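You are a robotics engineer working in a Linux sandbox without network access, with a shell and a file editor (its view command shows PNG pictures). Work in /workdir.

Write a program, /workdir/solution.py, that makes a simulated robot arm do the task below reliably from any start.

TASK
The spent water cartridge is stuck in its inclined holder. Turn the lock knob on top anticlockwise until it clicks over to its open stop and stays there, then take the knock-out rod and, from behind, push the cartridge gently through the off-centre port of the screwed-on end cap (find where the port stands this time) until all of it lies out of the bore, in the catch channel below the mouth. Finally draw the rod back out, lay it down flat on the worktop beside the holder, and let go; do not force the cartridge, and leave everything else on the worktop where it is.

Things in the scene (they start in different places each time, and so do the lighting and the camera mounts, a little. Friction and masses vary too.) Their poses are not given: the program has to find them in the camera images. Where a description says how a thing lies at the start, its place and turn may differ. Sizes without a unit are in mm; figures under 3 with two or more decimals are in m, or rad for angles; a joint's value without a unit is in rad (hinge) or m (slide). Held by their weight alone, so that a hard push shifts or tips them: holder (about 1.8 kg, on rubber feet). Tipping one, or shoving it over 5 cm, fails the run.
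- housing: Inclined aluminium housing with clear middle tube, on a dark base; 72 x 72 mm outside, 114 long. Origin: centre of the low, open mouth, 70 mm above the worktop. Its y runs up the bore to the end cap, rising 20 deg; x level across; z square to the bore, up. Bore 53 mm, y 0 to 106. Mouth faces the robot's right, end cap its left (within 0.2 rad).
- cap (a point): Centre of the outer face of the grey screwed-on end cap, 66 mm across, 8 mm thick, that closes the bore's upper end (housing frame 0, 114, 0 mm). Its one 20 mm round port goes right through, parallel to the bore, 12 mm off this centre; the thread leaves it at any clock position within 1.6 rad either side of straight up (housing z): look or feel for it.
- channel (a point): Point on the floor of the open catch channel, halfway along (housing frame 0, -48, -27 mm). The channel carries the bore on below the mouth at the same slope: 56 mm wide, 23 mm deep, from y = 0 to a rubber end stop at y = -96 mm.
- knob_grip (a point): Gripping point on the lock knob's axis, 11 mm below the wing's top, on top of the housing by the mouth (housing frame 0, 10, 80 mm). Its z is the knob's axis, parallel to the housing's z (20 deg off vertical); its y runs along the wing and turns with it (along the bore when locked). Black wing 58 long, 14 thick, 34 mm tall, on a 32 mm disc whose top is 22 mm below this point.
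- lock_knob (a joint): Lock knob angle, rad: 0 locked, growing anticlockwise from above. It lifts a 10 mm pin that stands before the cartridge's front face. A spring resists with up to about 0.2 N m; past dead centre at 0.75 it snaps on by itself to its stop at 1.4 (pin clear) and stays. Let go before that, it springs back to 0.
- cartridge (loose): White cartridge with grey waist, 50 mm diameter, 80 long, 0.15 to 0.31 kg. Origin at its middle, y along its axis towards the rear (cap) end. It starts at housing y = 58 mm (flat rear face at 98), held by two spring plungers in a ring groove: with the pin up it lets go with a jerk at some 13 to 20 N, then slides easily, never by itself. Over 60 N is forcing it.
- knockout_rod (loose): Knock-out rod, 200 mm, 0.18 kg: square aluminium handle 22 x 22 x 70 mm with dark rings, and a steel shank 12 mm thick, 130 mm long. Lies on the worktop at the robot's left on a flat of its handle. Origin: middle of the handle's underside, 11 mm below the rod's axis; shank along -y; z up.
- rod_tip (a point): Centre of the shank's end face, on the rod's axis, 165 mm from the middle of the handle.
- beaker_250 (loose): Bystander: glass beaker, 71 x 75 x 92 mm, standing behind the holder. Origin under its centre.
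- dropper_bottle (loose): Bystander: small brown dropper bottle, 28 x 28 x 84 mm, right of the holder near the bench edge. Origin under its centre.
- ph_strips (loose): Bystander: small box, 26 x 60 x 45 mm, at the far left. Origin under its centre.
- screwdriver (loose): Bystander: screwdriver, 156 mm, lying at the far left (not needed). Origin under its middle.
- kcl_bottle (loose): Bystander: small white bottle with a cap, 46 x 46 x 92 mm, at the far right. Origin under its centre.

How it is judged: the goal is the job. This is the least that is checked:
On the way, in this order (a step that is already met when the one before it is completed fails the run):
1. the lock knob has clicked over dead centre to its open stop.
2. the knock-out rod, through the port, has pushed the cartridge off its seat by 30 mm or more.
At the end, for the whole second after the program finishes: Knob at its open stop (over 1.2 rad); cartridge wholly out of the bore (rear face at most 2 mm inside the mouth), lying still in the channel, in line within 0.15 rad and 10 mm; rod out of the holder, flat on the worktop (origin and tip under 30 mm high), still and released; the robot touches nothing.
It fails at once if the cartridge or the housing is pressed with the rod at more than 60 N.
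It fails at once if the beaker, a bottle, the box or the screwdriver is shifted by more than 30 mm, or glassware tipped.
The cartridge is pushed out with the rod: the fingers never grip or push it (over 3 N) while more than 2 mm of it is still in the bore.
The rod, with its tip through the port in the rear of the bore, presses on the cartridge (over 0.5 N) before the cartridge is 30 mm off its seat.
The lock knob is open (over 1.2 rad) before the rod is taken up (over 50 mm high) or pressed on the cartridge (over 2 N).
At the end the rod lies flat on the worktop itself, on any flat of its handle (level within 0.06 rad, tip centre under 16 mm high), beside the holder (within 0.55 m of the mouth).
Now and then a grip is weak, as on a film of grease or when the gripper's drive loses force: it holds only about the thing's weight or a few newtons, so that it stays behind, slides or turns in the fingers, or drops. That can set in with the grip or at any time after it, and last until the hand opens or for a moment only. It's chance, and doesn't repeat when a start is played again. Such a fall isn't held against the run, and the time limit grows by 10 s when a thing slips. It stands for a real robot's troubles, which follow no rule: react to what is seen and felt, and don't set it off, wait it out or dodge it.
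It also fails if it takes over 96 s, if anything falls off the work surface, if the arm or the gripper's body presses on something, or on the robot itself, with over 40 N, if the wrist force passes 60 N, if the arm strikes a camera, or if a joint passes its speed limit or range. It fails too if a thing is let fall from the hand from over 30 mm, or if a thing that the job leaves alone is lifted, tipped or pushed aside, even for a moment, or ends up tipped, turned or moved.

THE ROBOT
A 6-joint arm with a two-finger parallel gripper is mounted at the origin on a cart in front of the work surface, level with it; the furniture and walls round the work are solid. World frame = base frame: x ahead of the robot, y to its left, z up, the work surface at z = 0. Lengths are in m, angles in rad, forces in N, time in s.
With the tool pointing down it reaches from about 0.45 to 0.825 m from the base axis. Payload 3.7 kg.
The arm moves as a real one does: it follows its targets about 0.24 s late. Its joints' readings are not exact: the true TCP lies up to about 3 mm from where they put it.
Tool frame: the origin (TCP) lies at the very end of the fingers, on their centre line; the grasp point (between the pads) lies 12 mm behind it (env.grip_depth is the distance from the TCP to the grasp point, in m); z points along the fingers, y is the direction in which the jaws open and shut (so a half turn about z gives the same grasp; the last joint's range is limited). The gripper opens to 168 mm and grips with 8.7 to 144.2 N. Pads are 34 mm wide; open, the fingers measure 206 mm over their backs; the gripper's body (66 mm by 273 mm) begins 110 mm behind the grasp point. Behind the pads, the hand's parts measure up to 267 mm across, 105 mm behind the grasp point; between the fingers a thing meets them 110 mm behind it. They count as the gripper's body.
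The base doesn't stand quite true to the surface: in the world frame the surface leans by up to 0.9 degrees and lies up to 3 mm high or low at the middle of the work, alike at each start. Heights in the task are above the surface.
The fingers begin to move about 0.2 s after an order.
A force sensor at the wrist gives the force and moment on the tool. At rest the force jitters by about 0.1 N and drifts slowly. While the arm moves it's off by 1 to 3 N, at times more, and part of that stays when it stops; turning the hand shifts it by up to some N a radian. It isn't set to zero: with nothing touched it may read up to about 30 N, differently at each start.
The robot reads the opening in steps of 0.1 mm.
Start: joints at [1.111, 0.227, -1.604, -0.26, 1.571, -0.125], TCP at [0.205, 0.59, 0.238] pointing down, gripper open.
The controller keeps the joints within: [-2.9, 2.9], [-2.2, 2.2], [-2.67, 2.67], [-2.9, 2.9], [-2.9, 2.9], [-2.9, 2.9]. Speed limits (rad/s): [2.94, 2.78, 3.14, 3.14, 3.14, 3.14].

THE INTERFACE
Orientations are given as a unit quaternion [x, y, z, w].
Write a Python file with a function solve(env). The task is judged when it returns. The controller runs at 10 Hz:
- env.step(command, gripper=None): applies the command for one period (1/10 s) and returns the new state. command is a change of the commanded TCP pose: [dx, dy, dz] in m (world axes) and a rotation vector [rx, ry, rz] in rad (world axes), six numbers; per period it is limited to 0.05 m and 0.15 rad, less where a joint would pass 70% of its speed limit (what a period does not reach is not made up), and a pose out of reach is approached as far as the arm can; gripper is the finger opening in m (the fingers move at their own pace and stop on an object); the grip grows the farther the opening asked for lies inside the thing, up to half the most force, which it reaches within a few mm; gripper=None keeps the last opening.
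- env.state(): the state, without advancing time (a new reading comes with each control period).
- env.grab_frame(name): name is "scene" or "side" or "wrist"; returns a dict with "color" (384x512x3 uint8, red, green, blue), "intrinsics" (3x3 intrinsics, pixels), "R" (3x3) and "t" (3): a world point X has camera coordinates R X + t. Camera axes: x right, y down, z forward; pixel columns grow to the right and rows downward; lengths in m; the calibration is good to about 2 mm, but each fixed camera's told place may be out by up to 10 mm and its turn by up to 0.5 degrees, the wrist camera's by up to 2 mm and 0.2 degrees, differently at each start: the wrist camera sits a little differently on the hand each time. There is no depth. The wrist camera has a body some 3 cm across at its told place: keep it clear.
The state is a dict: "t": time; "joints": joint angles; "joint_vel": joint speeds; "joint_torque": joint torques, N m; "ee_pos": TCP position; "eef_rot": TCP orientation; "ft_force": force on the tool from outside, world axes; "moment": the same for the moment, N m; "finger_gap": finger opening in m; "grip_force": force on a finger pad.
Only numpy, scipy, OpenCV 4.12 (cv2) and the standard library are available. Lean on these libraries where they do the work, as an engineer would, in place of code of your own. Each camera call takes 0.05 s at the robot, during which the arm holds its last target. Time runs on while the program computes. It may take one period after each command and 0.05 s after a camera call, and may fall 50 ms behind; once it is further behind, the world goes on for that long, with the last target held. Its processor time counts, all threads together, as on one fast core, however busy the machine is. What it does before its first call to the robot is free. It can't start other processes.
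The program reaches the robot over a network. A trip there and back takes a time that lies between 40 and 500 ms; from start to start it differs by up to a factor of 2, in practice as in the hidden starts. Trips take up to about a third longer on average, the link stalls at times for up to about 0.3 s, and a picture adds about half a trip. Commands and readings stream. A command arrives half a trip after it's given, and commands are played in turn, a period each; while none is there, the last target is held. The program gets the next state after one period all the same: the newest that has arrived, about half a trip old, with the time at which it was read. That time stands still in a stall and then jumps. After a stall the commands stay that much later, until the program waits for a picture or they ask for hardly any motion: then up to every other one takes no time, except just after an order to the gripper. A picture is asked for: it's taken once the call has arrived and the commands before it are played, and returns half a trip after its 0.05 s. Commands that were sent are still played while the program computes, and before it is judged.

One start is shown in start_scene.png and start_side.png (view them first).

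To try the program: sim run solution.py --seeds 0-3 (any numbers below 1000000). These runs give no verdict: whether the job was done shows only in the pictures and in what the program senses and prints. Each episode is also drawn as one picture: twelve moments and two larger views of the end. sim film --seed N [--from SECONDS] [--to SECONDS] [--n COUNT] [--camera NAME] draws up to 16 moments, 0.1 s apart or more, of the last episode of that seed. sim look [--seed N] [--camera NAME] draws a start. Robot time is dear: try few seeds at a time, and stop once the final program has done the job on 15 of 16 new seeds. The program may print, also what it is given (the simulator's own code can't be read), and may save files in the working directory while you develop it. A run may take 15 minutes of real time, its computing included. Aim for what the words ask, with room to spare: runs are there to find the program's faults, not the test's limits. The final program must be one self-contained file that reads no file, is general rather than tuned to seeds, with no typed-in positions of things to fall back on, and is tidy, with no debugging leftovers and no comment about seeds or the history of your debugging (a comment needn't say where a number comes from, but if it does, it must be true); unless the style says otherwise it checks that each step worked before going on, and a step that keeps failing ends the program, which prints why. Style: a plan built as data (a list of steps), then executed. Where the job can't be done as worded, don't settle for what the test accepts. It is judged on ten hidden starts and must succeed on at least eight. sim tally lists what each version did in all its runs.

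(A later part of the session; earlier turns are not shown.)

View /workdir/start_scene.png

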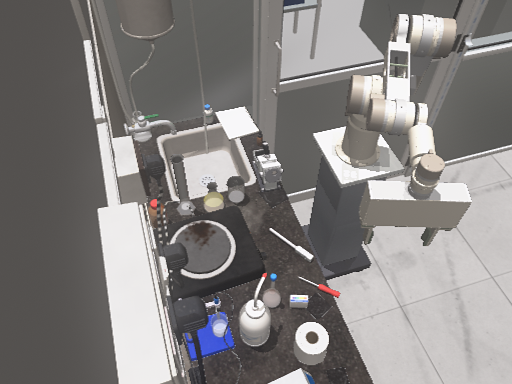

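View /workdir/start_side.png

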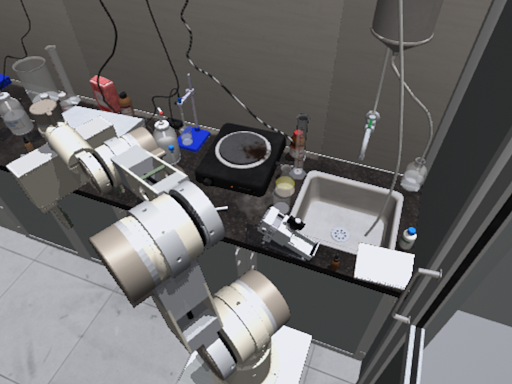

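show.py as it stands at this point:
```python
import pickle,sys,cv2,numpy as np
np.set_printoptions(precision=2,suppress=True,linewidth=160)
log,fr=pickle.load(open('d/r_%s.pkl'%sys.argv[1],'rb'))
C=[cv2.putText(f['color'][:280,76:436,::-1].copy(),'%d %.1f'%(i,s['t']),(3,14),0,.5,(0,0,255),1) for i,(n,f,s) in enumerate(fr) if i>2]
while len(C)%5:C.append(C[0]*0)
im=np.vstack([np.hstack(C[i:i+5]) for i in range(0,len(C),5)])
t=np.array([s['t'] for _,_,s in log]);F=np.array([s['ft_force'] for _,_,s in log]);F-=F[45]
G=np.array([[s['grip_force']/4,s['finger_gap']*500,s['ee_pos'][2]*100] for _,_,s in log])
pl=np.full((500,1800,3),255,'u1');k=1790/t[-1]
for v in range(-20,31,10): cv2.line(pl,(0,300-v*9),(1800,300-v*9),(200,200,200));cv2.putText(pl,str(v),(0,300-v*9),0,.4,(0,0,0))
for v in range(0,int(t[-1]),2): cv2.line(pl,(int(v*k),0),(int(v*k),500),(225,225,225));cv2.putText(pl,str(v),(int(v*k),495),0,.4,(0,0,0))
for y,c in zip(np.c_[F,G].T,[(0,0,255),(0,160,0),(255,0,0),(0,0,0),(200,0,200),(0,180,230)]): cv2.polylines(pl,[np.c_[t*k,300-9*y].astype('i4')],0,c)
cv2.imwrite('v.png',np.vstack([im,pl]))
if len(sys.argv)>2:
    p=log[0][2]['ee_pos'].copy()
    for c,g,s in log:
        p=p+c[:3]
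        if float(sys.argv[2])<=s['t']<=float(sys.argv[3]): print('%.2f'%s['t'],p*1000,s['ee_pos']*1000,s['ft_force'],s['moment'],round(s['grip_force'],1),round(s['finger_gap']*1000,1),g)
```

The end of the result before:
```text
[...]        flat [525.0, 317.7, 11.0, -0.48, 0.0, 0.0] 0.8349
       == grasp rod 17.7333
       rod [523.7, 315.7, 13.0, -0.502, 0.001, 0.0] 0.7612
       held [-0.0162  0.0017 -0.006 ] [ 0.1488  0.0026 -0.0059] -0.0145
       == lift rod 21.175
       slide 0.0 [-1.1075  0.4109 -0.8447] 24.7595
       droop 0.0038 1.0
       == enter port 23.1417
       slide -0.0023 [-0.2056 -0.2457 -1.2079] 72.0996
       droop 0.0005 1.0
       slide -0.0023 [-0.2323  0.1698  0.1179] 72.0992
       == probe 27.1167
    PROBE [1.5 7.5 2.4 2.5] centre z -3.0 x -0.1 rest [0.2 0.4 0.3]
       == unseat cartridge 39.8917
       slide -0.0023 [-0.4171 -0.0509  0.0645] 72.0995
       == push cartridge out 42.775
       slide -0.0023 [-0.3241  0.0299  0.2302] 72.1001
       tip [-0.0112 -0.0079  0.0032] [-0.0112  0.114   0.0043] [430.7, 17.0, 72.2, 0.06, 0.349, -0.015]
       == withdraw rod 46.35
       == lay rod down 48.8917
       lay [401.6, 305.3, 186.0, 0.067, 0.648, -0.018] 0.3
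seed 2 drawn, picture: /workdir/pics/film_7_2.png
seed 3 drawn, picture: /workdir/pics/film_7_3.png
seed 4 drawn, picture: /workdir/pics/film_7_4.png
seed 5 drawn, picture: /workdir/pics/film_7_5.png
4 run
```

```bash
cd /workdir; python3 show.py 28560 20 24 | cut -c1-150; python3 show.py 28560 53.5 56; python3 - <<'E'
import pickle,cv2,numpy as np
R=[]
for k,ids in (('04722',(8,9,10,11,13)),('57706',(8,9,10,11)),('43148',(8,9,10,11)),('28560',(8,9,10,11,13,14,15))):
    log,fr=pickle.load(open('d/r_%s.pkl'%k,'rb'));print(fr[0][1]['intrinsics'].ravel())
    R+=[cv2.resize(fr[i][1]['color'][:280,245:335,::-1],None,fx=2.2,fy=2.2,interpolation=cv2.INTER_CUBIC) for i in ids]
cv2.imwrite('v2.png',np.vstack([np.hstack(R[:10]),np.hstack(R[10:])]))
E
```

View /workdir/v.png

View /workdir/v2.png

```text
20.05 [515.57 300.79   8.44] [516.46 301.69  26.54] [  3.17 -17.61  -2.57] [-1.11 -0.1  -0.71] 0.0 42.0 None
20.15 [515.53 300.75   5.94] [516.04 301.54  21.57] [  3.37 -17.57  -2.91] [-1.1  -0.11 -0.7 ] 0.0 42.0 None
20.25 [515.53 300.75   5.94] [515.84 301.45  16.67] [  3.91 -17.22  -2.73] [-1.11 -0.12 -0.72] 0.0 42.0 None
20.35 [515.53 300.75   5.94] [515.55 301.39  12.03] [  4.3  -17.97  -3.1 ] [-1.11 -0.11 -0.72] 0.0 42.0 None
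20.45 [515.53 300.75   5.94] [515.17 301.32   8.63] [  3.66 -17.31  -3.25] [-1.11 -0.12 -0.72] 0.0 42.0 0.016
20.52 [515.53 300.75   5.94] [515.24 301.33   7.51] [  3.82 -17.28  -2.92] [-1.11 -0.12 -0.71] 0.0 42.0 None
20.65 [515.53 300.75   5.94] [515.78 301.36   7.28] [  3.92 -17.77  -2.85] [-1.12 -0.13 -0.72] 0.0 42.0 None
20.75 [515.53 300.75   5.94] [515.95 301.35   7.25] [  3.85 -17.68  -2.73] [-1.12 -0.12 -0.72] 0.0 36.8 None
20.86 [515.53 300.75   5.94] [515.92 301.31   7.02] [ -0.89 -15.69   3.25] [-0.89  0.7  -0.68] 53.0 21.7 None
20.94 [515.53 300.75   5.94] [516.08 301.38   7.09] [  2.37 -18.17   1.77] [-1.32  0.25 -0.72] 72.0 21.7 None
21.29 [515.53 300.75   8.94] [516.04 301.43   7.03] [  1.78 -18.72   3.79] [-1.45  0.43 -0.72] 72.0 21.7 None
21.39 [515.53 300.75  14.94] [516.05 301.41   7.04] [  2.1  -18.5    3.38] [-1.42  0.35 -0.72] 72.0 21.7 None
21.49 [515.53 300.75  20.94] [515.95 301.37   7.07] [  4.49 -17.01  -1.16] [-1.03 -0.38 -0.72] 72.0 21.7 None
21.59 [515.53 300.75  23.94] [514.77 300.86   7.91] [  3.33 -17.59  -5.48] [-1.14 -0.09 -0.72] 72.0 21.7 None
21.69 [515.53 300.75  23.94] [514.59 300.79  12.2 ] [  3.4  -17.58  -4.69] [-1.11 -0.12 -0.7 ] 72.0 21.7 None
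21.79 [515.53 300.75  23.94] [515.   300.95  17.84] [  4.33 -17.12  -3.83] [-1.12 -0.1  -0.71] 72.0 21.7 None
21.89 [515.53 300.75  23.94] [515.86 301.34  22.29] [  4.01 -16.99  -3.48] [-1.1  -0.12 -0.71] 72.0 21.7 None
22.24 [515.53 300.75  29.87] [515.43 301.05  23.8 ] [  3.95 -17.22  -4.49] [-1.11 -0.12 -0.71] 15.3 21.9 None
22.34 [515.53 300.75  41.72] [515.44 301.06  24.07] [  3.57 -17.05  -4.82] [-1.09 -0.13 -0.71] 72.1 21.6 None
22.44 [515.53 300.75  59.51] [515.05 300.91  25.43] [  3.68 -17.51  -5.29] [-1.12 -0.12 -0.71] 72.1 21.6 None
22.52 [515.53 300.75  83.22] [514.84 300.81  29.  ] [  3.55 -18.26  -6.32] [-1.12 -0.1  -0.71] 72.1 21.6 None
22.62 [515.53 300.75 106.93] [514.89 300.8   37.95] [  3.3  -17.84  -5.49] [-1.11 -0.11 -0.71] 72.1 21.6 None
22.73 [515.53 300.75 130.65] [515.24 300.97  52.55] [  3.78 -16.3   -5.19] [-1.12 -0.11 -0.71] 72.1 21.6 None
22.84 [515.53 300.75 154.36] [516.11 301.32  75.83] [  3.   -18.11  -5.56] [-1.11 -0.12 -0.71] 72.1 21.6 None
22.93 [515.53 300.75 172.14] [516.88 301.65  96.66] [  2.96 -16.27  -5.54] [-1.11 -0.1  -0.71] 72.1 21.6 None
23.02 [515.53 300.75 184.  ] [517.32 301.85 115.73] [  4.53 -17.19  -5.63] [-1.11 -0.12 -0.71] 72.1 21.6 None
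23.14 [515.53 300.75 189.93] [517.57 301.95 143.29] [  2.1  -17.61  -4.58] [-1.13 -0.1  -0.73] 72.1 21.6 None
23.24 [511.55 300.42 189.18] [517.7  302.02 162.52] [  2.03 -17.48  -3.6 ] [-1.11 -0.1  -0.72] 72.1 21.6 None
23.33 [503.59 299.76 187.67] [517.58 301.97 175.95] [  3.28 -17.02  -3.4 ] [-1.12 -0.12 -0.73] 72.1 21.6 None
23.44 [491.66 298.77 185.42] [516.49 301.72 185.1 ] [  4.23 -17.96  -4.26] [-1.15 -0.07 -0.72] 72.1 21.6 None
23.54 [475.74 297.45 182.41] [512.57 301.49 187.26] [  3.66 -15.93  -4.86] [-1.11 -0.2  -0.74] 72.1 21.6 None
23.65 [459.82 296.13 179.4 ] [504.42 300.53 186.02] [  3.04 -16.96  -6.08] [-1.2  -0.22 -0.76] 72.1 21.6 None
23.71 [443.91 294.81 176.4 ] [498.7  300.07 185.25] [  2.57 -16.99  -6.41] [-1.24 -0.19 -0.75] 72.1 21.6 None
23.84 [427.99 293.49 173.39] [481.9  298.41 182.88] [  4.48 -17.03  -6.35] [-1.45 -0.11 -0.78] 72.1 21.6 None
23.93 [416.05 292.5  171.13] [468.58 297.04 180.88] [  2.39 -17.34  -5.22] [-1.59 -0.06 -0.78] 72.1 21.6 None
53.53 [536.62 339.22  48.42] [532.88 332.67  72.79] [  2.72 -18.34  -4.12] [-1.67  0.34 -0.9 ] 19.3 21.4 None
53.62 [537.02 339.94  44.02] [533.58 334.32  67.86] [  3.08 -17.47  -4.41] [-1.63  0.35 -0.87] 19.3 21.4 None
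53.73 [537.8  341.37  35.24] [534.95 335.86  61.87] [  2.97 -18.35  -4.81] [-1.62  0.25 -0.88] 19.3 21.4 None
53.83 [538.19 342.08  30.85] [535.86 337.81  55.96] [  2.83 -16.65  -5.03] [-1.49  0.2  -0.85] 19.3 21.4 None
53.92 [537.16 340.01  30.05] [536.31 339.03  50.85] [  3.25 -18.65  -5.  ] [-1.48  0.2  -0.83] 19.3 21.4 0.020999999999999998
54.00 [535.09 335.85  28.47] [536.93 339.69  46.71] [  3.71 -18.15  -4.68] [-1.48  0.15 -0.83] 19.3 21.4 None
54.00 [531.99 329.62  26.09] [536.93 339.69  46.71] [  3.71 -18.15  -4.68] [-1.48  0.15 -0.83] 19.3 21.4 None
54.00 [527.85 321.32  22.92] [536.93 339.69  46.71] [  3.71 -18.15  -4.68] [-1.48  0.15 -0.83] 19.3 21.4 None
54.33 [523.71 313.01  19.74] [536.88 340.11  31.89] [  3.95 -16.23  -1.04] [-0.77 -0.22 -0.77] 21.2 21.5 None
54.42 [520.61 306.78  17.37] [536.11 338.47  30.7 ] [  4.45 -16.46  -0.06] [-0.73 -0.22 -0.76] 21.6 21.5 None
54.53 [518.54 302.63  15.78] [535.   335.74  29.41] [  5.15 -15.72   1.05] [-0.55 -0.35 -0.76] 22.2 21.5 None
54.63 [517.51 300.56  14.99] [532.18 330.1   27.01] [  4.67 -15.81   0.67] [-0.4  -0.42 -0.75] 23.7 21.5 None
54.73 [517.51 300.56  14.99] [528.89 322.92  24.47] [  3.98 -16.74   3.06] [-0.31 -0.47 -0.74] 24.8 21.5 None
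54.84 [517.51 300.56  14.99] [526.14 316.29  22.81] [  5.35 -11.67  17.52] [ 0.81 -0.85 -0.72] 25.5 21.6 None
54.84 [517.51 300.56  14.99] [526.14 316.29  22.81] [  5.35 -11.67  17.52] [ 0.81 -0.85 -0.72] 25.5 21.6 None
55.03 [517.51 300.56  14.99] [524.2  308.83  22.58] [  6.87 -10.58  27.15] [ 1.31 -1.03 -0.72] 25.8 21.6 None
55.13 [517.51 300.56  14.49] [523.68 306.93  22.51] [ 6.65 -9.77 30.7 ] [ 1.58 -1.16 -0.72] 25.9 21.6 None
55.23 [517.51 300.56  13.49] [523.44 306.13  22.46] [ 7.19 -8.79 32.29] [ 1.73 -1.22 -0.72] 26.0 21.6 None
55.34 [517.51 300.56  12.52] [523.33 305.81  22.41] [ 7.15 -8.32 35.3 ] [ 1.95 -1.27 -0.75] 26.2 21.6 None
55.42 [517.51 300.56  11.58] [523.36 305.79  22.42] [ 6.69 -7.75 34.86] [ 2.04 -1.12 -0.74] 26.2 21.6 None
55.52 [517.51 300.56  10.64] [523.38 305.78  22.25] [ -3.37 -12.72  49.41] [ 0.67  1.72 -0.71] 27.0 21.6 None
[296.91935327   0.         257.10884579   0.         296.91935327
 192.98965545   0.           0.           1.        ]
[296.91935327   0.         257.10884579   0.         296.91935327
 192.98965545   0.           0.           1.        ]
[296.91935327   0.         257.10884579   0.         296.91935327
 192.98965545   0.           0.           1.        ]
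[296.91935327   0.         257.10884579   0.         296.91935327
 192.98965545   0.           0.           1.        ]
```

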